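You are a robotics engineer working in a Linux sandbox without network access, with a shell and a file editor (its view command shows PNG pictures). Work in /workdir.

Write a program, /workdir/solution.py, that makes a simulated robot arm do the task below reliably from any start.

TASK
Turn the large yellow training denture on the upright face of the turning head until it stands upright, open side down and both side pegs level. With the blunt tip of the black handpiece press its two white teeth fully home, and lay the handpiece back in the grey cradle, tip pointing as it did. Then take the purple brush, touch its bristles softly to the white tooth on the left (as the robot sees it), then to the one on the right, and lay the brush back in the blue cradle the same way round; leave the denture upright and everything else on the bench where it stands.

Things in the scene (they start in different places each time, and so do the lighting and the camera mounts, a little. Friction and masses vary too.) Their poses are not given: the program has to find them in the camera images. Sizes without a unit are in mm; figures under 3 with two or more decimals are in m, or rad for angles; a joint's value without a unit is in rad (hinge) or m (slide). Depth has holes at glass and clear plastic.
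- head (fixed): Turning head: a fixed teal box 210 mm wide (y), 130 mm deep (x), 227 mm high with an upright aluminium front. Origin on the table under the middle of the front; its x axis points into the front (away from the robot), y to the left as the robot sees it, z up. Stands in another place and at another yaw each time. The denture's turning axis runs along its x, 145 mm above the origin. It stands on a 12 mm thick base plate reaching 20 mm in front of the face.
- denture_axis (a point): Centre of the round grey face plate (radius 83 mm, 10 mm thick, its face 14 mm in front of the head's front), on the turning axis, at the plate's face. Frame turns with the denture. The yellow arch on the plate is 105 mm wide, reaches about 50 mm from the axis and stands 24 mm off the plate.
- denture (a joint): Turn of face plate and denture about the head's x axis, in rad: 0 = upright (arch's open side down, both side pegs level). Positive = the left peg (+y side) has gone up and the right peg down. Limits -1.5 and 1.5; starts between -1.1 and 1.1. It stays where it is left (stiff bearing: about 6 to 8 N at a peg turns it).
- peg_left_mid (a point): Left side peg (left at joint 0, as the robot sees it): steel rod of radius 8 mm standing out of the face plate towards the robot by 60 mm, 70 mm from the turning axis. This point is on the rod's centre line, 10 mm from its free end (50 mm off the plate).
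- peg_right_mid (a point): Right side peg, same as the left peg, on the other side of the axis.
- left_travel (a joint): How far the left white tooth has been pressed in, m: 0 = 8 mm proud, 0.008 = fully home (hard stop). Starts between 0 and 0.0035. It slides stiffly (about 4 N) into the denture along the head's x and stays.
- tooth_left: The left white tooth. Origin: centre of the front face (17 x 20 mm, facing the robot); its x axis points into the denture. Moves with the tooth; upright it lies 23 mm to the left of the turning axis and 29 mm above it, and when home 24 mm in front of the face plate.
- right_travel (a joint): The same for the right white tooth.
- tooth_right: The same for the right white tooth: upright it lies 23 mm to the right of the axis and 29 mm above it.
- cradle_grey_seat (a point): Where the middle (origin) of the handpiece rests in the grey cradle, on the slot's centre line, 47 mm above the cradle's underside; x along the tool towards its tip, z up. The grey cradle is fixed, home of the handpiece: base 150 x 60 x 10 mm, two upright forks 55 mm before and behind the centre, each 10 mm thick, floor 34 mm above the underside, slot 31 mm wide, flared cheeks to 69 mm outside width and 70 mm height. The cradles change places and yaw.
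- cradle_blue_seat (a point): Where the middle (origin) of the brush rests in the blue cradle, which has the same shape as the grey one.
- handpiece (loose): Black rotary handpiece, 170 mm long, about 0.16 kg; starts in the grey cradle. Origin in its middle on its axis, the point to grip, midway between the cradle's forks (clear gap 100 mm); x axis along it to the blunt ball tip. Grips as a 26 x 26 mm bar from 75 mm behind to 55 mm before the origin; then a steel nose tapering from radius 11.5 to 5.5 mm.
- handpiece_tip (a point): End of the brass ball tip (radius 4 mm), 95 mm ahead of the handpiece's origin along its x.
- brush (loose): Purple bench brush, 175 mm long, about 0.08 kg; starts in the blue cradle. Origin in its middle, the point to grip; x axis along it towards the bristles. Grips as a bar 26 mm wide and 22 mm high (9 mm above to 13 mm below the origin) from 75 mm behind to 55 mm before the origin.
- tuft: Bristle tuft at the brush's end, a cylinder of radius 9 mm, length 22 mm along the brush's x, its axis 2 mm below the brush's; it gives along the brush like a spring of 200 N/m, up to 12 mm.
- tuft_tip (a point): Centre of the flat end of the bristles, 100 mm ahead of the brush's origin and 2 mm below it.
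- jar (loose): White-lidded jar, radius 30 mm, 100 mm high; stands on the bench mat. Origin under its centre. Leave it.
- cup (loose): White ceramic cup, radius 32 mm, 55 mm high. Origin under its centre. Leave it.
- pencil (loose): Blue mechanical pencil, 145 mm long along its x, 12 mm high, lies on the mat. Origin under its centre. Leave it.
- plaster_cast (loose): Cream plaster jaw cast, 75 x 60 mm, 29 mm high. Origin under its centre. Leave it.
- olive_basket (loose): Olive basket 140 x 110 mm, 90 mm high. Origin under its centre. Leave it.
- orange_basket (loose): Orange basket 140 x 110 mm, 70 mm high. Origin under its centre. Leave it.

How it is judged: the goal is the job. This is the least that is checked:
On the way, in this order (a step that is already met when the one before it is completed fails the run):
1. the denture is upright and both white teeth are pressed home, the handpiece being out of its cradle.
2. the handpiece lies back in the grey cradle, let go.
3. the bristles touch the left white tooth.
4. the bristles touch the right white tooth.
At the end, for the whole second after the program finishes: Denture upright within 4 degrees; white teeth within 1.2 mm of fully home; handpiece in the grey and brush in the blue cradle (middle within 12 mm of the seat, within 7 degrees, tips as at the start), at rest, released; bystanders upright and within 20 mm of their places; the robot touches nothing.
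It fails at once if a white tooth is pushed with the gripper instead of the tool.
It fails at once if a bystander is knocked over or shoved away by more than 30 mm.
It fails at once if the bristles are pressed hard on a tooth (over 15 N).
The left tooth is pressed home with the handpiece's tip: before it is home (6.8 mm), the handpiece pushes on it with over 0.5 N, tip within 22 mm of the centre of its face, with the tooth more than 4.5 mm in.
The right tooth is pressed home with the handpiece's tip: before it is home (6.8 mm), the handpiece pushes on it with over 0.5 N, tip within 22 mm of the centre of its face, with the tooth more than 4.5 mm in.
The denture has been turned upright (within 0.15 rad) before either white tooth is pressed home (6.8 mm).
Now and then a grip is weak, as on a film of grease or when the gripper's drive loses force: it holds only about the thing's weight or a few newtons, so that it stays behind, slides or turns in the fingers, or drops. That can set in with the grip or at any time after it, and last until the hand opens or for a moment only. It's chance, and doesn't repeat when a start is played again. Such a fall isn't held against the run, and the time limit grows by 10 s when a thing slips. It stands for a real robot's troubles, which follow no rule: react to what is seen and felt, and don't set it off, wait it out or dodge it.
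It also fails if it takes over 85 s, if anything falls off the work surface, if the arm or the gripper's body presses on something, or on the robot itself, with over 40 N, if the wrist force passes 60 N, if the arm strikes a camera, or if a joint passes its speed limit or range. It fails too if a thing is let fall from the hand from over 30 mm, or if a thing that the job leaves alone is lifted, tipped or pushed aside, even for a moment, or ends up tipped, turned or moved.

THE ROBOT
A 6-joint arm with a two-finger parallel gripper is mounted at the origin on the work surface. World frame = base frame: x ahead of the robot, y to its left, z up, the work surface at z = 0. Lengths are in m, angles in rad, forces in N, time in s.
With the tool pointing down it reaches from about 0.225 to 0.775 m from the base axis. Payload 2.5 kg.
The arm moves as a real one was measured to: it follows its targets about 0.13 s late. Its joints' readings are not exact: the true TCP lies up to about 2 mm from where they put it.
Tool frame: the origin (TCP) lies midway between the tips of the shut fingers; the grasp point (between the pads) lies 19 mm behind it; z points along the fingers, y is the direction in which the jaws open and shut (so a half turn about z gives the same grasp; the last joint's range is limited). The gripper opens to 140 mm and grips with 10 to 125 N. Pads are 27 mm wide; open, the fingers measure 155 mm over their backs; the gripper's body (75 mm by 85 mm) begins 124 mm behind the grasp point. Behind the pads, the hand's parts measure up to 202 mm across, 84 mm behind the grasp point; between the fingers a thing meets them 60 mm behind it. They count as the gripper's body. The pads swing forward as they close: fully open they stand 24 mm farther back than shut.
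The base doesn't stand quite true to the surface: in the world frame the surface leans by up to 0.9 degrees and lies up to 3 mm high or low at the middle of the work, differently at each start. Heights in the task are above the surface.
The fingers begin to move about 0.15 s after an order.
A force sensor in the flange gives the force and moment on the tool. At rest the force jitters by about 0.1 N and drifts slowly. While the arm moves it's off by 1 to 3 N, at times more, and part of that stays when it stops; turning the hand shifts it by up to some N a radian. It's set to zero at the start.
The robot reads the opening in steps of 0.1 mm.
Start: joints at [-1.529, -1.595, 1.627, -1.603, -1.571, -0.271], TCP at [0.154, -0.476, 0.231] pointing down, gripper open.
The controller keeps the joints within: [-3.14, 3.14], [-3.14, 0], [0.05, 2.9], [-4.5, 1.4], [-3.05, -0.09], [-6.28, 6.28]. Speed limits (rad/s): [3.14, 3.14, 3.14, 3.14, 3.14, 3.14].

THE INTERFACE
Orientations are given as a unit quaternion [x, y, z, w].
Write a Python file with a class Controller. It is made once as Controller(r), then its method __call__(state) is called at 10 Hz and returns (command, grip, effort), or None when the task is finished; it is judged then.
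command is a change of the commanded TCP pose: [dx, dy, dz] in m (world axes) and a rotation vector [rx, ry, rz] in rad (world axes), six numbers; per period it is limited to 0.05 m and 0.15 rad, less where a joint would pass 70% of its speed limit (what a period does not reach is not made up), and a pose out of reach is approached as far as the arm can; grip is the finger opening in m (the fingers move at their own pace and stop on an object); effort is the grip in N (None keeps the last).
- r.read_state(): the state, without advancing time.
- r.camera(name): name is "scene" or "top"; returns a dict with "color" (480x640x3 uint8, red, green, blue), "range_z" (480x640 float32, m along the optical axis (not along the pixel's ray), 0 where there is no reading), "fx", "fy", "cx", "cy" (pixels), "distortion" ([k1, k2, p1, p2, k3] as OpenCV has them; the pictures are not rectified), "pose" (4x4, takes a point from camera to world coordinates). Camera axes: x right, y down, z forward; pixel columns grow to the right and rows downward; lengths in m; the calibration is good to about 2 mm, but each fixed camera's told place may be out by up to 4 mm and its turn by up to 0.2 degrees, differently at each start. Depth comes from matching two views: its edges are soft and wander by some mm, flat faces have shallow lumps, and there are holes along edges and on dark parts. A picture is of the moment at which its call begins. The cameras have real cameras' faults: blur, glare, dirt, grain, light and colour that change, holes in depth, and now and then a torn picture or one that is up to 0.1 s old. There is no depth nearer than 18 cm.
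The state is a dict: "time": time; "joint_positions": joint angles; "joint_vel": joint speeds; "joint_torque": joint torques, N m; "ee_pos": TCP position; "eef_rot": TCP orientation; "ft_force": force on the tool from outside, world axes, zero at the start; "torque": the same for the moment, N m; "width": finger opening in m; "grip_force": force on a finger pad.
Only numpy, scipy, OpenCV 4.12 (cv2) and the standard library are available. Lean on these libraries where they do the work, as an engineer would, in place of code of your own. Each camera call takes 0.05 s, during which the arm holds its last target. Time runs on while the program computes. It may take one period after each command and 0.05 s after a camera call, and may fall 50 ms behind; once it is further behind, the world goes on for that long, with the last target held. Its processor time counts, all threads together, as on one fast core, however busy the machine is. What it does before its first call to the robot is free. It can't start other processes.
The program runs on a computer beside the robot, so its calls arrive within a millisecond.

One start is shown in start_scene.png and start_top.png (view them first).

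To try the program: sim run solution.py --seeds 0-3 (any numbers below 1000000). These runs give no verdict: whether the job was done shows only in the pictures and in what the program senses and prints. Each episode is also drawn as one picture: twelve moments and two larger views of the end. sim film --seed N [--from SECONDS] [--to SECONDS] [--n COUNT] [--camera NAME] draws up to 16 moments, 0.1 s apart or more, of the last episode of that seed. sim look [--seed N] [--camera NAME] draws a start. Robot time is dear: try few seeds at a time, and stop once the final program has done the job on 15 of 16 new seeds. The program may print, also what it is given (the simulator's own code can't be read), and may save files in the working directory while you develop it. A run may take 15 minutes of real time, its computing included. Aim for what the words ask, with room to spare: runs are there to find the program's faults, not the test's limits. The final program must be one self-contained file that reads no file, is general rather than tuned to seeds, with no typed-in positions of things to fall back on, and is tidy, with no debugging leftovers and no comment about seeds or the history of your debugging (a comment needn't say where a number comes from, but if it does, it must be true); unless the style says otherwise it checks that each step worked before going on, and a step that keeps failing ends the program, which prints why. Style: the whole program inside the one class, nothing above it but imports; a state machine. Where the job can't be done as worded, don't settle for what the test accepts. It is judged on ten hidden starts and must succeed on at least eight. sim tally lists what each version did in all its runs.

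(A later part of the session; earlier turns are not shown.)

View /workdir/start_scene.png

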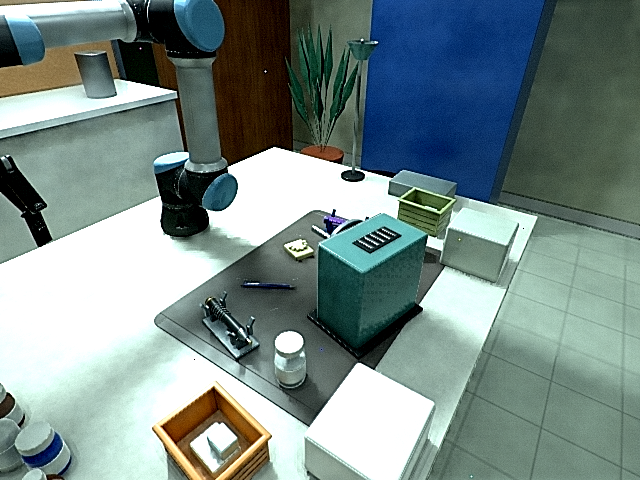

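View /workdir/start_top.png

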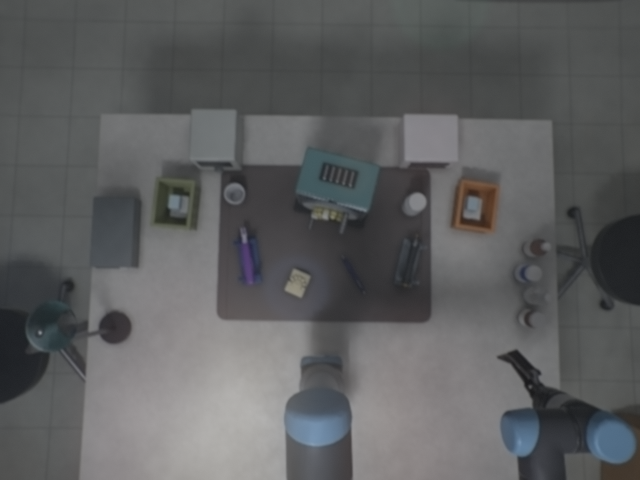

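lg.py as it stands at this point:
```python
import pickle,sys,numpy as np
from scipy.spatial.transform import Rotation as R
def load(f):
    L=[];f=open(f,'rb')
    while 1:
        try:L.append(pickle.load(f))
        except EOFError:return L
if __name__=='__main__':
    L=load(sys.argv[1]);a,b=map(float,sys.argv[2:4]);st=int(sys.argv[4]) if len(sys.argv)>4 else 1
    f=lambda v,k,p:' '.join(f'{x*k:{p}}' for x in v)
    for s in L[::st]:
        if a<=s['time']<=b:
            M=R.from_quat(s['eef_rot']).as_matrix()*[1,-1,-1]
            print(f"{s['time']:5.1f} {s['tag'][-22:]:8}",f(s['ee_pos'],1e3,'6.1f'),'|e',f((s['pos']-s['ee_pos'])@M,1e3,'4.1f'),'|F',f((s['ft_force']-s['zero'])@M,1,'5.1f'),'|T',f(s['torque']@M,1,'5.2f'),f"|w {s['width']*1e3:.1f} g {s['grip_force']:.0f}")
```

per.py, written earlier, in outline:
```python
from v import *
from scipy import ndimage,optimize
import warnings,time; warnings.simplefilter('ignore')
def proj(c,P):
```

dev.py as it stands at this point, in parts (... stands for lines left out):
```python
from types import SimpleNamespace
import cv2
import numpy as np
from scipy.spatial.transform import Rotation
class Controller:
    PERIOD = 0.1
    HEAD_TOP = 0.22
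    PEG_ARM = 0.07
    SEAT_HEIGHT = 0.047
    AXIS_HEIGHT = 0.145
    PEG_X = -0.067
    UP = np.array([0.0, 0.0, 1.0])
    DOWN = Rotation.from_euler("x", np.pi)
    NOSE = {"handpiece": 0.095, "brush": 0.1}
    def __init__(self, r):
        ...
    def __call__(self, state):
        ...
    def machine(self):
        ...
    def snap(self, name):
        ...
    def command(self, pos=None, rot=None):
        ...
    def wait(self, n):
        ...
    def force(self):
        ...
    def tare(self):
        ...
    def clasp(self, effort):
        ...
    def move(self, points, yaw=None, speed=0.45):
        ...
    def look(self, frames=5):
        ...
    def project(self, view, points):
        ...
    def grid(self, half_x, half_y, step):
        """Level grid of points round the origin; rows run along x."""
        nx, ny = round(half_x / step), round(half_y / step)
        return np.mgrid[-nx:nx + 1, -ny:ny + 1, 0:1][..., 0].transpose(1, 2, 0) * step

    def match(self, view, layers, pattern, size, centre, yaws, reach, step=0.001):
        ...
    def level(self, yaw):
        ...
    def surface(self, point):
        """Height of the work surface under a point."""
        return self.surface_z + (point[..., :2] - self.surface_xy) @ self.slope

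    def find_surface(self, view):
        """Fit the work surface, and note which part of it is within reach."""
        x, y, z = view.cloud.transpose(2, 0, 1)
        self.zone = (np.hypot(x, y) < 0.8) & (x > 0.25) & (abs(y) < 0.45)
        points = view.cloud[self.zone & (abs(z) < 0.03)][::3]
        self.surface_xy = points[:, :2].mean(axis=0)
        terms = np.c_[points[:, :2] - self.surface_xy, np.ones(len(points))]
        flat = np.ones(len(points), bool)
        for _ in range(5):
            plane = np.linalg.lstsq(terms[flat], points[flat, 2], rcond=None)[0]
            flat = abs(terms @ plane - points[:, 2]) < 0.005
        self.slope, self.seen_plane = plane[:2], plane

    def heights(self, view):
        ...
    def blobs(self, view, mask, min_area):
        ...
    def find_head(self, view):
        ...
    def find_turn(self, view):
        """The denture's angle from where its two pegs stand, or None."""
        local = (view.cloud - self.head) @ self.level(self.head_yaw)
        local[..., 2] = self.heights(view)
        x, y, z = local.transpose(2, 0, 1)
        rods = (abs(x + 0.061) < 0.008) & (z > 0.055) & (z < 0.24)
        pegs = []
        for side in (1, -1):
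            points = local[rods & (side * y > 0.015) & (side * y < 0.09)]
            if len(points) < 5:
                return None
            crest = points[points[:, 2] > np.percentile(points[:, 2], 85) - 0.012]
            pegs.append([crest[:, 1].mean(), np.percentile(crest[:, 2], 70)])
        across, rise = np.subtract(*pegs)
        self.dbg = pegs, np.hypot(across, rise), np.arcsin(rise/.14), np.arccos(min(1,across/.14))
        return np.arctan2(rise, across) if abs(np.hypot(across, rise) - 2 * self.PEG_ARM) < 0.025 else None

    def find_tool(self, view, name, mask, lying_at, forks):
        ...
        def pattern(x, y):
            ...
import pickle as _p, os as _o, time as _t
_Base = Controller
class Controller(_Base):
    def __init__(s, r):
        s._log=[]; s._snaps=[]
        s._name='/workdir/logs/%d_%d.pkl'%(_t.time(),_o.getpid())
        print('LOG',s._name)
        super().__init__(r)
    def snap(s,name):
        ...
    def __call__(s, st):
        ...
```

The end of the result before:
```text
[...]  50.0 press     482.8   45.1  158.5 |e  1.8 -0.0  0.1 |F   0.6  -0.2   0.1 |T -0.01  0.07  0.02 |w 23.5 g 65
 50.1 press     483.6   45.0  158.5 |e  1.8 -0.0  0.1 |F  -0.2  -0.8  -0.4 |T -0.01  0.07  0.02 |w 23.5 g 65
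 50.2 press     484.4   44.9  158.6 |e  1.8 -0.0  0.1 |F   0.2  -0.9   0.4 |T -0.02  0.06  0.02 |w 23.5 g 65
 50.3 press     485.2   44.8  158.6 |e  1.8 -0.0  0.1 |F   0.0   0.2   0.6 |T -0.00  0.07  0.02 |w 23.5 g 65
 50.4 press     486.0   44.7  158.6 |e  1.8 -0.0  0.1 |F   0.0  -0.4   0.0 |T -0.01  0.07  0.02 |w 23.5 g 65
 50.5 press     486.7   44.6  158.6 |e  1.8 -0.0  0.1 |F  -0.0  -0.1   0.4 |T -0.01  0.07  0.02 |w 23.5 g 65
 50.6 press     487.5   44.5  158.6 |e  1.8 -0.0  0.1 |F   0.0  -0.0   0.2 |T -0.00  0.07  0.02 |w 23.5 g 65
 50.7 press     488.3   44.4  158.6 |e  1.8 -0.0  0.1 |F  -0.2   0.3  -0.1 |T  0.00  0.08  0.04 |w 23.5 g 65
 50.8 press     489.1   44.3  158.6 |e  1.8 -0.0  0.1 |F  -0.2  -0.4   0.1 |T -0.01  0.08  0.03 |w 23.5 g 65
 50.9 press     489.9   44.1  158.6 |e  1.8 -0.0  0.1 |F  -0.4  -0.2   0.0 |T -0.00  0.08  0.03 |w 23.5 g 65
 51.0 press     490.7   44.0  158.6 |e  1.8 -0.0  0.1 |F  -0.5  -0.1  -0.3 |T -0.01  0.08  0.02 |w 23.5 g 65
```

```bash
cd /workdir; cat > sn.py <<'E'
from lg import *
from per import *
L=load(sys.argv[1]);rows=[]
for s in L:
  for n,st,sc,tp in s['snaps']:
    r=[]
    for c in (sc[0],tp[0]):
        u,v=proj(c,st['ee_pos']+[0,0,.017]).astype(int)
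        z=c['range_z'].copy();z[z==0]=np.nan;h=cloud(c,z)[...,2]
        d=cv2.applyColorMap(np.clip(np.nan_to_num((h-.05)/.2)*255,0,255).astype(np.uint8),cv2.COLORMAP_TURBO);d[np.isnan(h)]=255
        for im in(c['color'][...,::-1],d): r.append(cv2.resize(im[v-60:v+60,u-60:u+60],(420,420),interpolation=cv2.INTER_NEAREST))
    rows.append(np.hstack(r))
cv2.imwrite('t.png',np.vstack(rows))
E
python3 sn.py logs/*8813.pkl
```

View /workdir/t.png

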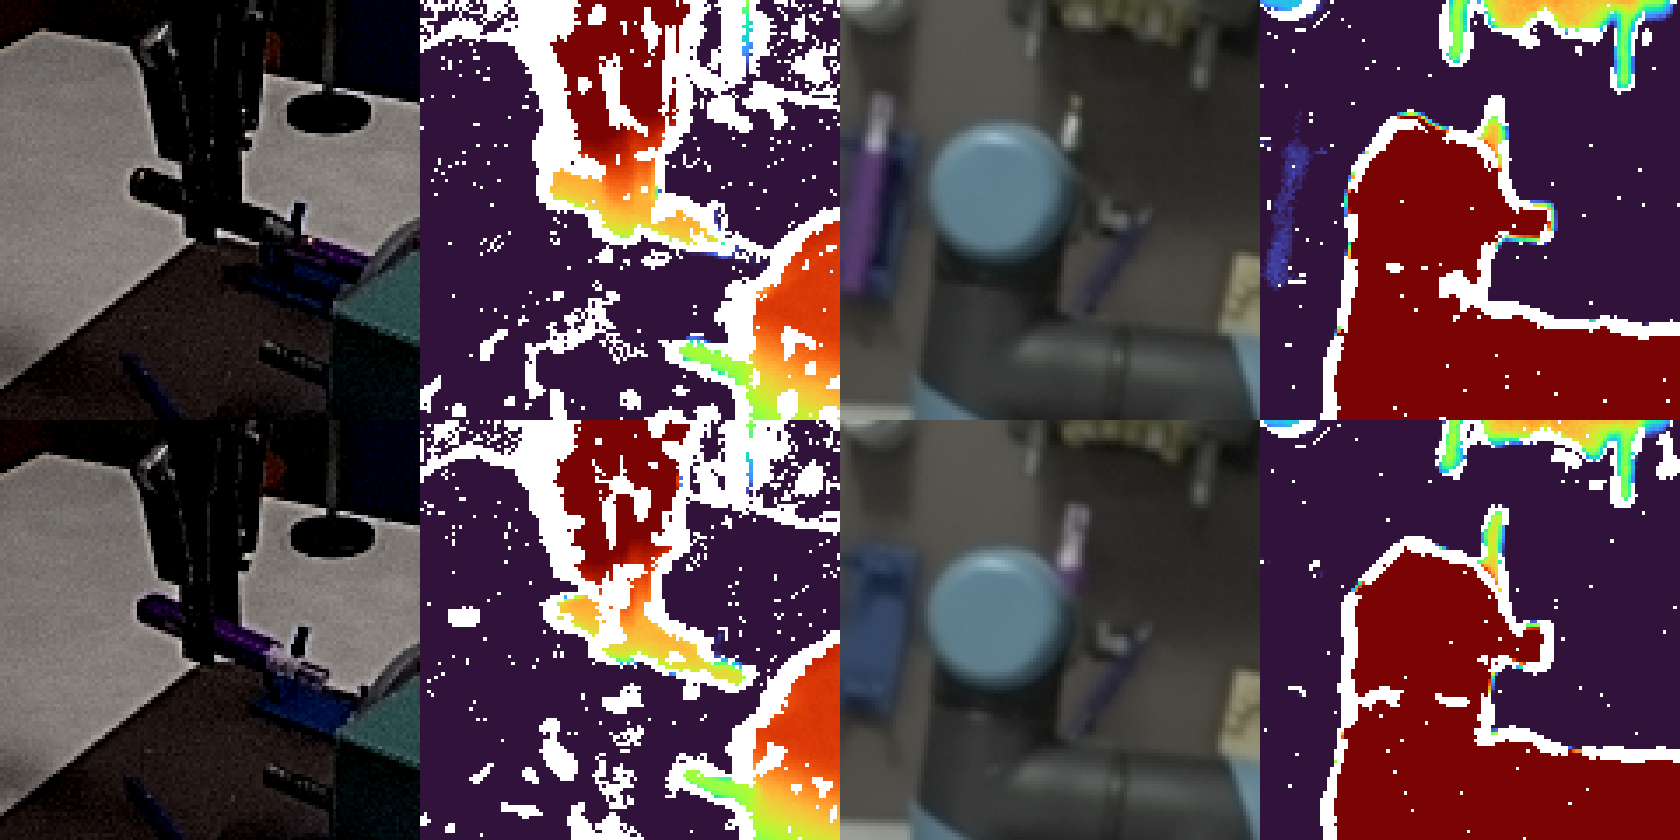

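```bash
cd /workdir; cat > solution.py <<'E'
from collections import Counter
from types import SimpleNamespace

import cv2
import numpy as np
from scipy.spatial.transform import Rotation


class Controller:
    """Turns the denture upright, presses its two white teeth home and brushes them.

    Each state is a generator that yields one command per period and returns the next state:

        survey -> turn -> level -> check -> fetch -> use -> stow -> check -> ... -> end

    The top camera gives the poses; feeling the pegs then corrects the camera's error.
    After every stage, and after a mishap, check looks at the bench and picks what is left to do.
    """

    class Retry(Exception):
        """The step did not work; look at the bench again."""

    class GiveUp(Exception):
        """The job cannot go on."""

    PERIOD = 0.1
    MAX_RETRIES = 5
    UP = np.array([0.0, 0.0, 1.0])
    LEFT, RIGHT = 1, -1

    # In the head's frame: x into its front, y to the left, z up.
    HEAD_TOP = 0.218
    AXIS_HEIGHT = 0.145
    PEG_ARM = 0.07
    PEG_RADIUS = 0.008
    PEG_END = -0.074
    PEG_HOLD = -0.067
    TOOTH_FACE = np.array([-0.038, 0.023, 0.174])
    TOOTH_TRAVEL = 0.008

    # In a tool's frame: x towards its tip, z up.
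    TIP = {"handpiece": np.array([0.095, 0.0, 0.0]), "brush": np.array([0.1, 0.0, -0.002])}
    TOOL_RADIUS = 0.013
    SEAT_HEIGHT = 0.047
    GRIP_DEPTH = 0.02

    LIGHT_GRIP, FIRM_GRIP = 10.0, 40.0
    TOOL_OPENING = 0.056
    WRIST_LEVER = 0.315
    FORCE_LIMIT = 35.0
    COMPLIANCE = 5e-5

    def __init__(self, r):
        cv2.setNumThreads(1)
        self.r = r
        self.state = r.read_state()
        self.rays = {}

        self.pos = np.array(self.state["ee_pos"], float)
        self.rot = Rotation.from_quat(self.state["eef_rot"])
        ahead = self.rot.apply([1, 0, 0])
        self.yaw, self.pitch = np.arctan2(ahead[1], ahead[0]), 0.0
        self.opening, self.effort = self.state["width"], self.LIGHT_GRIP
        self.force_zero, self.torque_zero = np.zeros(3), np.zeros(3)

        self.surface_z = 0.0
        self.camera_shift = np.zeros(3)
        self.seats, self.lies = {}, {}
        self.teeth_left = {name: [self.LEFT, self.RIGHT] for name in self.TIP}
        self.teeth_started = set()
        self.tool, self.holding = None, False
        self.retries = Counter()
        self.steps = self.run()

    def __call__(self, state):
        self.state = state
        return next(self.steps, None)

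    # ------------------------------------------------------------------ states

    def run(self):
        state = self.survey
        try:
            while state is not None:
                try:
                    state = yield from state()
                except self.Retry as trouble:
                    self.note_failure(state.__name__, trouble)
                    state = self.survey if state == self.survey else self.recover
            print("Done.")
        except self.GiveUp as reason:
            print(f"Giving up: {reason}.")

    def note_failure(self, step, reason):
        print(f"{self.state['time']:.1f} s, {step}: {reason}")
        self.retries[step] += 1
        if self.retries[step] >= self.MAX_RETRIES:
            raise self.GiveUp(f"{step} keeps failing ({reason})")

    def survey(self):
        """Find the surface, the head, the denture's angle and both cradles."""
        yield from self.wait(1)
        view = self.look("top")
        self.find_surface(view)
        self.find_head(view)
        self.angle = self.find_angle(view)
        if self.angle is None:
            raise self.Retry("the pegs are not to be seen")
        self.start_heights = self.heights(view)
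        raised = self.zone & (self.start_heights > 0.035) & (self.start_heights < 0.085)
        for name in self.TIP:
            self.seats[name] = self.lies[name] = self.find_tool(view, name, raised, cradled=True)
            if self.seats[name] is None:
                raise self.Retry(f"the {name} is not to be seen")
        return self.turn

    def turn(self):
        """Take the higher peg and swing it down to about level."""
        self.side = self.LEFT if self.angle > 0 else self.RIGHT
        start, end = abs(self.angle), min(abs(self.angle), 0.03)
        self.opening, self.effort = 0.044, self.LIGHT_GRIP
        yield from self.travel(self.peg(self.side, start, 0.028), self.head_yaw)
        yield from self.move([self.peg(self.side, start, -0.012)], speed=0.07)
        yield from self.clasp()
        if not self.PEG_RADIUS < self.state["width"] < 3 * self.PEG_RADIUS:
            raise self.Retry("the fingers missed the peg")

        offset = self.pos - self.peg(self.side, start)
        for angle in np.linspace(start, end, int((start - end) / 0.045) + 2)[1:]:
            offset += self.give_way(self.head_axes @ [0, self.side * np.cos(angle), np.sin(angle)])
            yield from self.step(self.peg(self.side, angle) + offset)
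        yield from self.wait(1)
        yield from self.centre_jaws()
        self.peg_across = self.in_head_frame(self.state["ee_pos"])[1]
        yield from self.set_jaws(0.03)
        return self.level

    def level(self):
        """Level the pegs by touch.

        One peg is pushed a little too low and the other's height is felt. The axis lies midway
        between the two, so that is where the second peg is pushed to.
        """
        side = self.side
        yield from self.move([self.peg(side, 0, 0.032)])
        yield from self.set_jaws(0)
        if self.state["width"] > 0.003:
            raise self.Retry("the peg slipped in the fingers")
        first_top = top = yield from self.feel_peg()
        level_top = self.AXIS_HEIGHT + self.PEG_RADIUS
        for _ in range(3):
            low_top = yield from self.push_peg(min(level_top - 0.004, top - 0.002))
            side, over = -side, 2 * level_top - low_top + 0.011
            yield from self.move([self.at_head(self.PEG_HOLD - dx, s * self.PEG_ARM, over + dz) for dx, s, dz in
                                  ((0, -side, 0), (0.025, -side, 0.01), (0.025, side, 0.01), (0, side, 0))], speed=0.3)
            top = yield from self.feel_peg()
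            level_top = (low_top + top) / 2
            if top - level_top > 0.0015:
                break
        else:
            raise self.Retry("the pegs do not come level")
        yield from self.push_peg(level_top)
        yield from self.move([self.pos + 0.02 * self.UP])

        across = self.peg_across - self.side * np.sqrt(self.PEG_ARM ** 2 - (first_top - level_top) ** 2)
        rise = level_top - self.PEG_RADIUS - self.AXIS_HEIGHT
        self.head = self.at_head(0, across, rise)
        self.camera_shift = self.camera_shift + across * self.head_axes[:, 1]
        self.surface_z += rise
        return self.check

    def check(self):
        """Look at the bench from a place that hides nothing in doubt, and choose the next step."""
        self.opening, self.effort = self.TOOL_OPENING, self.LIGHT_GRIP
        pending = [name for name in self.TIP if self.teeth_left[name]]
        if pending and self.lies[pending[0]] is self.seats[pending[0]]:
            seat = self.seats[pending[0]]
            yield from self.travel(self.centre_of(seat) + 0.08 * self.UP, seat.yaw)
        else:
            yield from self.stand_aside()
        view = self.look("top")

        self.angle = self.find_angle(view)
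        if self.angle is None:
            raise self.Retry("the pegs are not to be seen")
        if abs(self.angle) > 0.06:
            self.note_failure("turn", f"the denture is {np.degrees(self.angle):.0f} degrees off upright")
            return self.turn
        for name in self.TIP:
            if self.lies[name] is None:
                self.lies[name] = self.find_again(view, name)
                if not self.teeth_left[name] and not self.is_seated(name):
                    self.note_failure("stow", f"the {name} does not lie right in its cradle")
            if self.teeth_left[name] or not self.is_seated(name):
                self.tool = name
                return self.fetch
        return None

    def recover(self):
        """After a mishap, get the hand empty and out of the cameras' way."""
        yield from self.step(self.state["ee_pos"])
        if self.holding:
            return self.stow
        yield from self.set_jaws(0.044)
        if self.pos[2] < self.AXIS_HEIGHT + 0.03:
            yield from self.move([np.r_[self.pos[:2], self.AXIS_HEIGHT + 0.03]], speed=0.25)
        yield from self.stand_aside()
        return self.check

    def fetch(self):
        """Grip the tool where it lies and lift it."""
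        name, lie = self.tool, self.lies[self.tool]
        centre = self.centre_of(lie)
        axes = self.axes(lie.yaw, lie.pitch)
        self.grip = np.array([lie.hold, 0, -min(self.GRIP_DEPTH, lie.height - 0.005)])
        self.grip_pitch, self.first_sight = 0.0, None
        goal = centre + axes @ self.grip
        self.opening = lie.opening
        if np.linalg.norm(self.pos[:2] - goal[:2]) > 0.005:
            yield from self.travel(np.r_[goal[:2], self.AXIS_HEIGHT + 0.03], lie.yaw, lie.pitch)
        self.lies[name] = None
        if lie.cradled:
            yield from self.move([goal + 0.04 * self.UP, goal], lie.yaw, lie.pitch, speed=0.13)
        else:
            yield from self.move([goal + 0.04 * self.UP], lie.yaw, lie.pitch, speed=0.2)
            yield from self.lower(goal[2])
            if self.pos[2] - goal[2] > 0.008:
                raise self.Retry(f"something is in the way of the {name}")
            self.grip[2] += self.pos[2] - goal[2]

        yield from self.clasp()
        self.effort = self.FIRM_GRIP
        yield from self.wait(3)
        if not 0.017 < self.state["width"] < 0.03:
            raise self.Retry(f"the fingers missed the {name}")
        self.holding = True
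        yield from self.move([self.pos + 0.065 * self.UP], speed=0.13)
        return self.use if self.teeth_left[name] else self.stow

    def use(self):
        """Work on the teeth that the held tool still has to do."""
        shift = yield from self.show_tool()
        self.first_sight = shift
        if abs(shift[1]) > 0.007 or abs(shift[2]) > 0.09:
            self.regard_slip(shift)
            self.first_sight = None
            self.note_failure("use", f"the {self.tool} has moved in the fingers")
            return self.stow

        touch = self.press_tooth if self.tool == "handpiece" else self.brush_tooth
        self.face_depth, gap = 0.0, 0.018 if self.tool == "handpiece" else 0.012
        teeth = self.teeth_left[self.tool]
        while teeth:
            yield from self.move([self.at_tooth(teeth[0], gap)], speed=0.2)
            trouble = yield from touch(teeth[0])
            gap = 0.013 if self.tool == "handpiece" else 0.006
            yield from self.move([self.at_tooth(teeth[0], gap)], speed=0.2)
            if trouble:
                self.note_failure("use", trouble)
                break
            teeth.pop(0)
        return self.stow

    def stow(self):
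        """Lay the held tool in its cradle and let go."""
        if self.first_sight is not None:
            shift = (yield from self.show_tool()) - self.first_sight
            self.first_sight = None
            if np.any(abs(shift) > [0.005, 0.004, 0.05]):
                print(f"{self.state['time']:.1f} s, stow: the {self.tool} has moved in the fingers")
                self.regard_slip(shift)
        seat = self.seats[self.tool]
        goal = self.centre_of(seat) + self.axes(seat.yaw) @ self.grip
        yield from self.travel(goal + 0.075 * self.UP, seat.yaw, self.grip_pitch)
        yield from self.move([goal + 0.03 * self.UP], speed=0.15)
        yield from self.lower(goal[2] - 0.004)
        if self.pos[2] - goal[2] > 0.025:
            raise self.Retry(f"the {self.tool} does not go into its cradle")
        self.holding = False
        yield from self.set_jaws(self.TOOL_OPENING)
        yield from self.move([self.pos + 0.1 * self.UP], pitch=0.0, speed=0.35)
        return self.check

    # ------------------------------------------------------------------ touch

    def feel_peg(self):
        """Sink the shut fingers onto a peg; returns the height of its top."""
        yield from self.tare()
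        while self.force()[2] < 3.0:
            if self.in_head_frame(self.pos)[2] < self.AXIS_HEIGHT - 0.015:
                raise self.Retry("no peg under the fingers")
            yield from self.step(self.pos - 0.0012 * self.UP)
        return self.in_head_frame(self.state["ee_pos"])[2]

    def push_peg(self, top):
        """Push the peg under the fingers down to a height; returns the height reached."""
        servo_sag = 0.0005
        yield from self.move([self.pos + (top - servo_sag - self.in_head_frame(self.pos)[2]) * self.UP], speed=0.015)
        yield from self.wait(3)
        return self.in_head_frame(self.state["ee_pos"])[2]

    def advance(self, side, stop_force, max_slide):
        """Creep at a tooth until stop_force is felt.

        Returns the depths at first contact and at the end, counted from the face of a tooth
        that is home, and whether the force was reached.
        """
        yield from self.tare()
        ahead, first = self.head_axes[:, 0], None
        while True:
            depth = (self.state["ee_pos"] - self.at_tooth(side, 0)) @ ahead
            force = -self.side_force() @ ahead
            if first is None and force > min(1.2, stop_force / 2):
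                first = depth
            if force > stop_force or depth > (0.012 if first is None else first + max_slide):
                return first, depth, force > stop_force
            yield from self.step(self.pos + 0.001 * ahead)

    def press_tooth(self, side):
        """Press a tooth home: it must be felt to slide and then to stop. Returns what went wrong, if anything."""
        first, depth, stopped = yield from self.advance(side, 10.0, self.TOOTH_TRAVEL + 0.003)
        if first is None:
            return "the handpiece met no tooth"
        if depth - first > 0.0035:
            self.teeth_started.add(side)
        if stopped:
            yield from self.wait(3)
        if not stopped or -self.side_force() @ self.head_axes[:, 0] < 8.0:
            return "the handpiece gave way before the tooth was home"
        if side not in self.teeth_started:
            return "the handpiece met something that does not slide"
        self.face_depth += depth - 0.001
        return None

    def brush_tooth(self, side):
        """Bend the bristles half way on a tooth. Returns what went wrong, if anything."""
        first, _, stopped = yield from self.advance(side, 0.9, 0.008)
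        yield from self.wait(3)
        if not stopped or -self.side_force() @ self.head_axes[:, 0] < 0.5:
            return "the bristles were not felt on the tooth"
        self.face_depth += first - 0.0025
        return None

    def clasp(self):
        """Shut the fingers lightly, letting the thing between them centre the hand."""
        yield from self.tare()
        self.effort = self.LIGHT_GRIP
        while self.opening > 0:
            self.opening = max(self.opening - 0.01, 0)
            yield from self.step(self.pos + self.give_way(self.rot.apply([0, 1, 0])))
        yield from self.centre_jaws()

    def centre_jaws(self):
        """Shift along the jaws until neither finger bears more than the other."""
        across, calm = self.rot.apply([0, 1, 0]), 0
        for _ in range(25):
            width = self.state["width"]
            yield from self.step(self.pos + self.give_way(across))
            steady = abs(self.side_force() @ across) < 2.0 and abs(self.state["width"] - width) < 0.0005
            calm = calm + 1 if steady else 0
            if calm == 2:
                return

    def lower(self, height):
        """Sink slowly to a height, or until something bears the hand, yielding sideways on the way."""
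        yield from self.tare()
        across = self.rot.apply([0, 1, 0])
        while self.pos[2] > height:
            if self.force()[2] > 5.0:
                yield from self.step(np.r_[self.pos[:2], self.state["ee_pos"][2]])
                return
            yield from self.step(self.pos + self.give_way(across) - 0.002 * self.UP)
        yield from self.wait(1)

    def tare(self):
        """Let the arm come to rest and zero the force sensor."""
        yield from self.wait(3)
        self.force_zero, self.torque_zero = np.array(self.state["ft_force"]), np.array(self.state["torque"])

    def force(self):
        return self.state["ft_force"] - self.force_zero

    def side_force(self):
        """Level force at the fingers, taken from the wrist's moment, which is less noisy than its force."""
        return np.cross(self.UP, self.state["torque"] - self.torque_zero) / self.WRIST_LEVER

    def give_way(self, direction):
        """One period's retreat from the force felt along a direction."""
        force = self.side_force() + self.force()[2] * self.UP
        return direction * np.clip(self.COMPLIANCE * force @ direction, -0.001, 0.001)

    # ------------------------------------------------------------------ motion

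    def step(self, pos=None, yaw=None, pitch=None):
        """Command a pose for one period, then watch for a lost tool or a collision."""
        pos = self.pos if pos is None else np.array(pos)
        self.yaw = self.yaw if yaw is None else yaw
        self.pitch = self.pitch if pitch is None else pitch
        rot = self.rot if yaw is None else Rotation.from_matrix(self.axes(self.yaw, self.pitch) * [1, -1, -1])
        change = np.r_[pos - self.pos, (rot * self.rot.inv()).as_rotvec()]
        self.pos, self.rot = pos, rot
        load = np.linalg.norm(self.state["ft_force"])
        yield change, self.opening, self.effort
        if self.holding and self.state["width"] < 0.012:
            self.holding = False
            raise self.Retry(f"the {self.tool} slipped out of the fingers")
        if np.linalg.norm(self.state["ft_force"]) > self.FORCE_LIMIT >= load:
            raise self.Retry("the hand ran into something")

    def wait(self, periods):
        for _ in range(periods):
            yield from self.step()

    def set_jaws(self, opening):
        self.opening = opening
        yield from self.wait(4)

    def move(self, points, yaw=None, pitch=None, speed=0.45):
        """Follow a path through points at a steady speed, easing in and out, and turn the hand on the way."""
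        path = np.vstack([self.pos, *points])
        along = np.r_[0, np.cumsum(np.linalg.norm(np.diff(path, axis=0), axis=1))]
        start = np.array([self.yaw, self.pitch])
        turn = np.array([self.yaw if yaw is None else yaw, self.pitch if pitch is None else pitch]) - start
        periods = max(int(np.ceil(max(along[-1] / speed, np.linalg.norm(turn) / 1.1) / self.PERIOD)), 1)
        ease = np.hanning(6)[1:-1] if speed > 0.05 else np.ones(1)
        for share in np.cumsum(np.convolve(np.ones(periods) / periods, ease / ease.sum())):
            pos = [np.interp(share * along[-1], along, coordinate) for coordinate in path.T]
            yield from self.step(pos, *(start + share * turn))

    def travel(self, goal, yaw, pitch=0.0):
        """Move to a pose, keeping the hand and its tool in front of the pegs while passing the head."""
        front = self.PEG_END - (0.022 + self.TIP[self.tool][0] - self.grip[0] if self.holding else 0.055)
        leave, arrive = ([self.at_head(front, np.clip(y, -0.19, 0.19), z)] if x > front else []
                         for x, y, z in (self.in_head_frame(self.pos), self.in_head_frame(goal)))
        if self.holding and abs(yaw - self.yaw) > 0.7:
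            spot = (leave or [self.pos])[0]
            spot = np.r_[spot[:2], max(spot[2], self.AXIS_HEIGHT)]
            yield from self.move(leave + [spot], speed=0.3)
            yield from self.move([spot], yaw, pitch)
            leave = []
        yield from self.move(leave + arrive + [goal], yaw, pitch, speed=0.35 if self.holding else 0.45)

    def stand_aside(self):
        """Swing the arm to its own side, out of the top camera's view of the bench."""
        goal = np.array([0.2, np.copysign(0.33, self.pos[1]), 0.2])
        if np.linalg.norm(goal - self.pos) > 0.01:
            yield from self.travel(goal, np.clip(self.yaw, -1.0, 1.0))
        yield from self.wait(1)

    # ------------------------------------------------------------------ geometry

    def axes(self, yaw, pitch=0.0):
        """Axes of a frame that follows the lean of the work surface."""
        lean = Rotation.from_rotvec([self.slope[1], -self.slope[0], 0])
        return (lean * Rotation.from_euler("ZY", [yaw, pitch])).as_matrix()

    def surface(self, point):
        """World height of the work surface under a point."""
        return self.surface_z + (point[:2] - self.surface_xy) @ self.slope

    def at_head(self, x, y, z):
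        return self.head + self.head_axes @ [x, y, z]

    def in_head_frame(self, points):
        return (points - self.head) @ self.head_axes

    def peg(self, side, angle, above=0.0):
        """Where to hold a peg that stands at an angle above level."""
        return self.at_head(self.PEG_HOLD, side * self.PEG_ARM * np.cos(angle),
                            self.AXIS_HEIGHT + self.PEG_ARM * np.sin(angle) + above)

    def at_tooth(self, side, gap):
        """TCP position that leaves a gap between the tool's tip and a tooth that is home."""
        tip = self.TOOTH_FACE * [1, side, 1] + [self.face_depth - gap, 0, 0]
        return self.at_head(*(tip - self.TIP[self.tool] + self.grip))

    def centre_of(self, lie):
        """World position of a tool seen by the top camera, with the corrections found by touch."""
        return np.r_[lie.xy + self.camera_shift[:2], self.surface(lie.xy) + lie.height]

    def is_seated(self, name):
        lie, seat = self.lies[name], self.seats[name]
        return lie.cradled and np.linalg.norm(lie.xy - seat.xy) < 0.007 and np.cos(lie.yaw - seat.yaw) > np.cos(0.08)

    def regard_slip(self, shift):
        """Update the hand's pose on the tool, given how the tool was seen to have moved."""
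        forward, up, pitch = shift
        self.grip = Rotation.from_euler("y", -pitch).apply(self.grip - [forward, 0, up])
        self.grip_pitch = np.clip(self.grip_pitch - pitch, -0.7, 0.7)

    # ------------------------------------------------------------------ vision

    def look(self, camera, frames=5):
        """Median picture and point cloud of several frames."""
        shots = [self.r.camera(camera) for _ in range(frames)]
        cam = shots[0]
        lens = np.array([[cam["fx"], 0, cam["cx"]], [0, cam["fy"], cam["cy"]], [0, 0, 1]])
        if camera not in self.rays:
            pixels = np.indices(cam["range_z"].shape, np.float32)[::-1].transpose(1, 2, 0)
            flat = cv2.undistortPoints(pixels.reshape(-1, 1, 2), lens, cam["distortion"])
            self.rays[camera] = np.dstack([flat.reshape(pixels.shape), np.ones(pixels.shape[:2])])
        ranges = np.sort([shot["range_z"] for shot in shots], axis=0)
        holes = (ranges == 0).sum(axis=0)
        depth = np.take_along_axis(ranges, ((frames + holes - 1) // 2)[None], axis=0)[0]
        depth[depth == 0] = np.nan
        colour = np.sort([shot["color"] for shot in shots], axis=0)[frames // 2]
        cloud = (self.rays[camera] * depth[..., None]) @ cam["pose"][:3, :3].T + cam["pose"][:3, 3]
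        return SimpleNamespace(colour=colour, cloud=cloud, lens=lens, pose=cam["pose"], distortion=cam["distortion"])

    def patch(self, view, centre, yaw, half_size, step):
        """Pixel coordinates of a level grid round centre, for cv2.remap."""
        points = centre + self.grid(half_size, step) @ self.axes(yaw).T
        local = (points - view.pose[:3, 3]) @ view.pose[:3, :3]
        pixels = cv2.projectPoints(local.reshape(-1, 3), np.zeros(3), np.zeros(3), view.lens, view.distortion)[0]
        return pixels.reshape(*points.shape[:2], 2).astype(np.float32)

    @staticmethod
    def grid(half_size, step):
        """Level grid of points round the origin; rows run along x."""
        nx, ny = (round(half / step) for half in half_size)
        return np.mgrid[-nx:nx + 1, -ny:ny + 1, 0:1][..., 0].transpose(1, 2, 0) * step

    def match(self, view, layers, pattern, half_size, centre, yaws, reach, step):
        """Best (score, position, yaw) of a level pattern within reach of centre.

        layers are feature images, and pattern(x, y) says what each of them should show.
        """
        x, y, _ = self.grid(half_size, step).transpose(2, 0, 1)
        templates = [cv2.GaussianBlur(t.astype(np.float32), (0, 0), 0.003 / step) for t in pattern(x, y)]
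        found = []
        for yaw in yaws:
            pixels = self.patch(view, centre, yaw, np.add(half_size, reach), step)
            score = np.mean([cv2.matchTemplate(cv2.remap(layer, pixels, None, cv2.INTER_LINEAR), template,
                                               cv2.TM_CCOEFF_NORMED)
                             for layer, template in zip(layers, templates)], axis=0)
            best = np.unravel_index(score.argmax(), score.shape)
            shift = (np.array(best) - (np.array(score.shape) - 1) / 2) * step
            found.append((score[best], centre + self.axes(yaw) @ [*shift, 0], yaw))
        return max(found, key=lambda f: f[0])

    @staticmethod
    def blobs(view, mask, min_area):
        """(part, its centre, direction of its long side) for each connected part of mask."""
        count, labels, stats, _ = cv2.connectedComponentsWithStats(mask.astype(np.uint8))
        for label in range(1, count):
            if stats[label, cv2.CC_STAT_AREA] >= min_area:
                part = labels == label
                points = view.cloud[part]
                long_side = np.linalg.eigh(np.cov(points[:, :2].T))[1][:, 1]
                yield part, points.mean(axis=0), np.arctan2(long_side[1], long_side[0])

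    def find_surface(self, view):
        """Fit the work surface, and note which pixels are within the arm's reach."""
        x, y, z = view.cloud.transpose(2, 0, 1)
        self.zone = (np.hypot(x, y) < 0.8) & (x > 0.2) & (abs(y) < 0.45)
        points = view.cloud[self.zone & (abs(z) < 0.03)][::3]
        self.surface_xy = points[:, :2].mean(axis=0)
        terms = np.c_[points[:, :2] - self.surface_xy, np.ones(len(points))]
        flat = np.ones(len(points), bool)
        for _ in range(5):
            plane = np.linalg.lstsq(terms[flat], points[flat, 2], rcond=None)[0]
            flat = abs(terms @ plane - points[:, 2]) < 0.005
        self.slope, self.seen_surface_z = plane[:2], plane[2]

    def heights(self, view):
        """Height of each pixel above the surface as the top camera sees it, which cancels its depth bias."""
        return view.cloud[..., 2] - (view.cloud[..., :2] - self.surface_xy) @ self.slope - self.seen_surface_z

    def find_head(self, view):
        """Locate the head by its teal top, which has a dark grille in it."""
        red, green, blue = view.colour.astype(np.float32).transpose(2, 0, 1)
        layers = [np.clip(((green + blue) / 2 - red) / (green + 10), 0, None)]

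        def pattern(x, y):
            return [(abs(x) < 0.062) & (abs(y) < 0.105) & ~((abs(x - 0.009) < 0.025) & (abs(y) < 0.05))]

        size, found = (0.08, 0.12), []
        for _, centre, along in self.blobs(view, self.zone & (abs(self.heights(view) - self.HEAD_TOP) < 0.015), 1500):
            centre[2] = self.surface(centre) + self.HEAD_TOP
            yaws = along % np.pi - np.pi / 2 + np.linspace(-0.15, 0.15, 11)
            _, centre, yaw = self.match(view, layers, pattern, size, centre, yaws, 0.02, 0.002)
            found.append(self.match(view, layers, pattern, size, centre, yaw + np.linspace(-0.02, 0.02, 7), 0.004, 0.001))
        score, centre, yaw = max(found, key=lambda f: f[0], default=(0, None, None))
        if score < 0.5:
            raise self.Retry("the head is not to be seen")
        self.head_yaw, self.head_axes = yaw, self.axes(yaw)
        self.head = centre - self.head_axes @ [0.068, 0, self.HEAD_TOP]

    def find_angle(self, view):
        """The denture's angle from where its two pegs stand, or None."""
        x, y, _ = self.in_head_frame(view.cloud + self.camera_shift).transpose(2, 0, 1)
        z = self.heights(view)
        rods = (abs(x + 0.061) < 0.008) & (z > 0.055) & (z < 0.24)
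        pegs = []
        for side in (self.LEFT, self.RIGHT):
            rod = rods & (side * y > 0.015) & (side * y < 0.09)
            if rod.sum() < 5:
                return None
            crest = rod & (z > np.percentile(z[rod], 85) - 0.012)
            pegs.append([y[crest].mean(), np.percentile(z[crest], 70)])
        across, rise = np.subtract(*pegs)
        return np.arctan2(rise, across) if abs(np.hypot(across, rise) - 2 * self.PEG_ARM) < 0.025 else None

    def find_tool(self, view, name, mask, cradled):
        """How a tool lies, sought by shape and colour among the parts of mask; None if it is not there."""
        heights = self.heights(view)
        red, green, blue = np.log(view.colour + np.float32(10)).transpose(2, 0, 1)
        usual = np.log(cv2.medianBlur(view.colour[..., 1].copy(), 15) + np.float32(10))
        looks = [red - (green if name == "brush" else blue), np.minimum(green, usual + 0.5)]
        looks = [layer - cv2.GaussianBlur(layer, (0, 0), 5) for layer in looks]

        def pattern(x, y):
            def box(back, front, half_width):
                return 1.0 * ((x > back) & (x < front) & (abs(y) < half_width))
            body = box(-0.075, 0.055, self.TOOL_RADIUS)
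            forks = cradled * (box(-0.06, -0.05, 0.035) + box(0.05, 0.06, 0.035))
            if name == "brush":
                tuft = box(0.055, 0.1, 0.009)
                return np.maximum(body + tuft, forks), body, tuft
            nose, brass = box(0.055, 0.08, 0.008), box(-0.076, -0.068, 0.009) + box(0.085, 0.095, 0.004)
            return np.maximum(body + nose, forks), brass, nose - box(-0.068, 0.05, 0.011)

        size, found = (0.11, 0.024), []
        for part, centre, along in self.blobs(view, mask, 120):
            if not 0.07 < np.ptp(view.cloud[part][:, :2] @ [np.cos(along), np.sin(along)]) < 0.24:
                continue
            height = self.SEAT_HEIGHT if cradled else np.percentile(heights[part], 70) - 0.01
            centre[2] = self.surface(centre) + height + 0.004
            layers = [np.clip(np.nan_to_num(heights, nan=height), 0, height + 0.015).astype(np.float32), *looks]
            spread, reach = (3, 0.016) if cradled else (7, 0.04)
            yaws = along + np.add.outer([0, np.pi], 0.04 * np.arange(-spread, spread + 1)).ravel()
            found.append((*self.match(view, layers, pattern, size, centre, yaws, reach, 0.002), layers, height))
        if not found:
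            return None
        _, centre, yaw, layers, height = max(found, key=lambda f: f[0])
        score, centre, yaw = self.match(view, layers, pattern, size, centre, yaw + np.linspace(-0.032, 0.032, 9), 0.004, 0.001)
        if score < (0.45 if cradled else 0.35):
            return None
        return SimpleNamespace(xy=centre[:2], height=height, yaw=(yaw + np.pi) % (2 * np.pi) - np.pi, pitch=0.0,
                               hold=0.0, opening=self.TOOL_OPENING, cradled=cradled, score=score)

    def profile(self, view, lie):
        """Heights on a 2 mm grid round a tool, with the grid's x and y in the tool's frame."""
        size, centre = (0.07, 0.05), np.r_[lie.xy, self.surface(lie.xy) + lie.height]
        heights = np.nan_to_num(self.heights(view), nan=lie.height + self.TOOL_RADIUS).astype(np.float32)
        x, y, _ = self.grid(size, 0.002).transpose(2, 0, 1)
        return x, y, cv2.remap(heights, self.patch(view, centre, lie.yaw, size, 0.002), None, cv2.INTER_LINEAR)

    def spine(self, view, lie):
        """Height of a tool's axis at its middle, and its pitch, from the depth along its back."""
        x, y, heights = self.profile(view, lie)
        rows = (x[:, 0] > -0.062) & (x[:, 0] < 0.046)
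        slope, top = np.polyfit(x[rows, 0], heights[rows][:, abs(y[0]) < 0.007].max(axis=1), 1)
        return top - 0.01, -np.arctan(slope)

    def find_again(self, view, name):
        """How a tool lies that has been handled: in its cradle, or wherever the bench has changed."""
        seat, heights = self.seats[name], self.heights(view)
        from_seat = np.linalg.norm(view.cloud[..., :2] - seat.xy, axis=-1)
        lie = self.find_tool(view, name, (from_seat < 0.13) & (heights > 0.035) & (heights < 0.085), cradled=True)
        if lie is not None:
            height, pitch = self.spine(view, lie)
            across = ((np.r_[lie.xy - seat.xy, 0]) @ self.axes(seat.yaw))[1]
            if abs(height - self.SEAT_HEIGHT) < 0.008 and abs(pitch) < 0.1 and abs(across) < 0.007:
                return lie

        before = np.where(from_seat < 0.11, 0.012, self.start_heights)
        new = (self.zone & (heights - before > 0.012) & (heights < 0.13)).astype(np.uint8)
        lie = self.find_tool(view, name, cv2.morphologyEx(new, cv2.MORPH_OPEN, np.ones((3, 3))), cradled=False)
        if lie is None:
            raise self.Retry(f"the {name} is not to be seen")
        lie.height, lie.pitch = self.spine(view, lie)
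        if lie.height < self.TOOL_RADIUS + 0.005 and abs(lie.pitch) < 0.08:
            lie.height, lie.pitch = self.TOOL_RADIUS, 0.0
        self.choose_hold(view, lie)
        return lie

    def choose_hold(self, view, lie):
        """Pick the place along a fallen tool, and the opening, that leave the fingers the most room."""
        x, y, heights = self.profile(view, lie)
        tips = max(lie.height - self.GRIP_DEPTH, 0.005)

        def crowding(choice):
            hold, opening = choice
            fingers = (abs(x - hold) < 0.018) & (abs(y) > opening / 2 - 0.002) & (abs(y) < opening / 2 + 0.012)
            return max(np.percentile(heights[fingers], 95) - tips, 0) + 0.05 * (abs(hold) + self.TOOL_OPENING - opening)

        choices = [(hold, opening) for hold in np.linspace(-0.024, 0.024, 5) for opening in (self.TOOL_OPENING, 0.044)]
        lie.hold, lie.opening = min(choices, key=crowding)

    def show_tool(self):
        """Hold the tool before the head, where the scene camera sees it.

        Returns how far it is from where the hand should have it: (forward, up, pitch).
        """
        centre = self.at_head(self.PEG_END - 0.125, 0, self.TOOTH_FACE[2])
        yield from self.travel(centre + self.head_axes @ self.grip, self.head_yaw)
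        yield from self.wait(2)
        view = self.look("scene", 3)

        # The head's top, whose height is known by touch, calibrates the camera's depth.
        x, y, z = self.in_head_frame(view.cloud).transpose(2, 0, 1)
        top = (abs(x - 0.065) < 0.045) & (abs(abs(y) - 0.075) < 0.015) & (abs(z - self.HEAD_TOP) < 0.02)
        eye = view.pose[:3, 3]
        drop = self.in_head_frame(eye)[2] - self.HEAD_TOP
        scale = drop / (drop + self.HEAD_TOP - np.median(z[top])) if top.any() else 1.0

        x, y, z = ((eye + (view.cloud.reshape(-1, 3) - eye) * scale - centre) @ self.head_axes).T
        beside_fingers = (abs(y) < 0.02) & (np.hypot(x, z) < 0.11) & (abs(x - self.grip[0]) > 0.026)
        points = np.c_[x, z][beside_fingers]
        if len(points) < 60:
            print(f"{self.state['time']:.1f} s: the {self.tool} is not to be seen in the hand")
            return np.zeros(3)
        on_bar = np.ones(len(points), bool)
        for _ in range(3):
            dx, dz, *middle = cv2.fitLine(points[on_bar].astype(np.float32), cv2.DIST_HUBER, 0.005, 1e-4, 1e-3).ravel()
            ahead = np.array([dx, dz]) * np.sign(dx)
            up = np.array([-ahead[1], ahead[0]])
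            along, off = points @ ahead, (points - middle) @ up
            on_bar = (abs(off) < 0.02) & (along < 0.06)
        tail = np.percentile(along[on_bar], 2)
        shift = (tail + 0.072) * ahead + (middle @ up - 0.005) * up
        return np.r_[shift, -np.arcsin(ahead[1])]
E
cat > wrap.txt <<'E'

import pickle as _p, os as _o, time as _t
_Base = Controller
_r=lambda v,k=1e3:np.round(np.array(v,float)*k,1).tolist()
class Controller(_Base):
    def __init__(s, r):
        s._snaps=[]
        s._name='/workdir/logs/%d_%d.pkl'%(_t.time(),_o.getpid())
        print('LOG',s._name)
        super().__init__(r)
    def look(s,c,frames=5):
        v=super().look(c,frames); s._snaps.append((c,v.colour,v.cloud.astype(np.float32),v.lens,v.pose,v.distortion,{k:getattr(s,k,None) for k in('head','head_yaw','head_axes','slope','surface_xy','surface_z','seen_surface_z','camera_shift','tool','grip','seats')})); return v
    def show_tool(s):
        x=yield from super().show_tool(); print('  show',s.tool,_r(x)); return x
    def find_angle(s,v):
        a=super().find_angle(v); print('  angle',a and round(a,3),'shift',_r(s.camera_shift[:2]),'z',_r(s.surface_z)); return a
    def advance(s,*a):
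        x=yield from super().advance(*a); print('  adv',s.tool,a[0],_r([x[0] or np.nan,x[1]]),x[2]); return x
    def find_again(s,v,n):
        l=super().find_again(v,n); q=s.seats[n]; print('  again',n,_r(l.xy-q.xy),_r([l.yaw-q.yaw,l.height,l.pitch,l.hold,l.opening]),l.cradled,round(float(l.score),2),'spine',_r(s.spine(v,l))); return l
    def lower(s,h):
        yield from super().lower(h); print('  lower',_r(s.pos[2]-h))
    def __call__(s, st):
        out=super().__call__(st)
        g=s.steps; names=[]
        while g is not None and getattr(g,'gi_frame',None): names.append(g.gi_code.co_name); g=g.gi_yieldfrom
        if s.holding and abs(st['grip_force']-s.effort)>15 and st['time']-getattr(s,'_w',-9)>2: s._w=st['time']; print('  grip?',round(st['time'],1),round(st['grip_force'],1),_r(st['width']))
        with open(s._name,'ab') as f:
            _p.dump(dict(st,tag='/'.join(n[:6] for n in names[1:-1]),pos=s.pos.copy(),zero=s.force_zero.copy(),op=s.opening,eff=s.effort,snaps=s._snaps),f)
        s._snaps=[]
        return out
E
cat solution.py wrap.txt > dev.py; sim run dev.py --seeds 0-3
```

```text
seed 0: ran (72.74 s, 1.04 s of it while the program computed)
  peaks (forces smoothed over 0.04 s; joint_speed as a share of its limit): {'wrist_N': 59.56, 'joint_speed': 0.41}
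  printed:
    LOG /workdir/logs/1799227013_9952.pkl
      angle -0.61 shift [0.0, 0.0] z 0.0
      angle -0.017 shift [-0.2, -1.0] z 2.1
      grip? 17.6 11.0 25.6
    18.2 s, fetch: the handpiece slipped out of the fingers
      angle -0.005 shift [-0.2, -1.0] z 2.1
      again handpiece [-0.5, 0.4] [5.4, 47.0, 0.0, 0.0, 56.0] True 0.68 spine [50.2, 3.8]
      show handpiece [-22.8, 1.0, 43.4]
      adv handpiece 1 [-2.6, 3.6] True
      adv handpiece -1 [-7.3, 1.2] True
      show handpiece [-20.1, 1.3, 39.8]
      lower 4.2
      angle -0.036 shift [-0.2, -1.0] z 2.1
      again handpiece [0.1, 0.6] [-3.3, 47.0, 0.0, 0.0, 56.0] True 0.72 spine [50.0, 10.3]
      show brush [-10.5, -1.9, 31.3]
      adv brush 1 [0.7, 3.7] True
      adv brush -1 [2.7, 4.7] True
      show brush [-14.5, -1.8, 35.4]
    58.2 s, stow: the hand ran into something
    61.5 s, stow: the hand ran into something
    64.8 s, stow: the hand ran into something
    68.1 s, stow: the hand ran into something
    71.4 s, stow: the hand ran into something
    Giving up: stow keeps failing (the hand ran into something).
seed 1: stopped at 50.86 s: the force at the wrist passed 60 N (50.86 s, 0.82 s of it while the program computed)
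  peaks (forces smoothed over 0.04 s; joint_speed as a share of its limit): {'wrist_N': 63.57, 'joint_speed': 0.37}
  printed:
    LOG /workdir/logs/1799227013_9956.pkl
      angle 0.052 shift [0.0, 0.0] z 0.0
      angle 0.002 shift [1.4, -6.1] z 0.4
      show handpiece [-1.7, 2.8, 3.0]
      adv handpiece 1 [-1.4, 4.5] True
      adv handpiece -1 [-7.4, 0.6] True
      show handpiece [-3.0, 1.4, 19.2]
      lower 4.2
      angle 0.021 shift [1.4, -6.1] z 0.4
      again handpiece [-0.0, 2.5] [1.3, 47.0, 0.0, 0.0, 56.0] True 0.7 spine [48.6, 25.9]
      show brush [0.6, -3.2, 19.4]
      adv brush 1 [1.7, 4.7] True
      adv brush -1 [1.8, 4.7] True
      show brush [4.8, -2.1, 8.8]
    50.5 s, stow: the hand ran into something
seed 2: stopped at 49.83 s: the force at the wrist passed 60 N (49.83 s, 0.77 s of it while the program computed)
  peaks (forces smoothed over 0.04 s; joint_speed as a share of its limit): {'wrist_N': 61.3, 'joint_speed': 0.37}
  printed:
    LOG /workdir/logs/1799227013_9955.pkl
      angle 0.034 shift [0.0, 0.0] z 0.0
      angle 0.011 shift [-0.3, -1.5] z -1.5
      show handpiece [-11.4, 1.4, 40.0]
      adv handpiece 1 [-2.4, 9.3] False
    23.3 s, use: the handpiece gave way before the tooth was home
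      show handpiece [-17.4, -1.0, 16.6]
    24.0 s, stow: the handpiece has moved in the fingers
      lower 4.5
      angle -0.027 shift [-0.3, -1.5] z -1.5
      again handpiece [2.9, -1.8] [-0.1, 47.0, 0.0, 0.0, 56.0] True 0.55 spine [50.5, -28.5]
      show handpiece [-11.5, 0.9, 57.0]
      adv handpiece 1 [6.5, 6.8] True
      adv handpiece -1 [-6.6, 1.4] True
      show handpiece [-11.4, 1.9, 54.9]
    49.4 s, stow: the hand ran into something
    49.8 s, stow: the hand ran into something
seed 3: stopped at 54.83 s: the force at the wrist passed 60 N (54.83 s, 0.81 s of it while the program computed)
  peaks (forces smoothed over 0.04 s; joint_speed as a share of its limit): {'wrist_N': 62.6, 'joint_speed': 0.36}
  printed:
    LOG /workdir/logs/1799227013_9954.pkl
      angle 0.821 shift [0.0, 0.0] z 0.0
      angle -0.043 shift [-0.2, 3.8] z -4.2
      show handpiece [-7.3, 0.1, 31.1]
      adv handpiece 1 [-2.4, 5.7] True
      adv handpiece -1 [-4.6, 0.6] True
      show handpiece [-6.1, 1.2, 22.0]
      lower 26.4
      angle -0.046 shift [-0.2, 3.8] z -4.2
      again handpiece [-1.4, -3.3] [-8.4, 47.0, 0.0, 0.0, 56.0] True 0.54 spine [48.6, 9.8]
      show brush [0.5, 0.6, 26.6]
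      adv brush 1 [2.7, 4.7] True
      adv brush -1 [2.7, 4.7] True
      show brush [-2.5, 0.4, 34.9]
    54.5 s, stow: the hand ran into something
    54.8 s, stow: the hand ran into something
seed 0 drawn, picture: /workdir/pics/film_17_0.png
seed 1 drawn, picture: /workdir/pics/film_17_1.png
seed 2 drawn, picture: /workdir/pics/film_17_2.png
seed 3 drawn, picture: /workdir/pics/film_17_3.png
4 run
```

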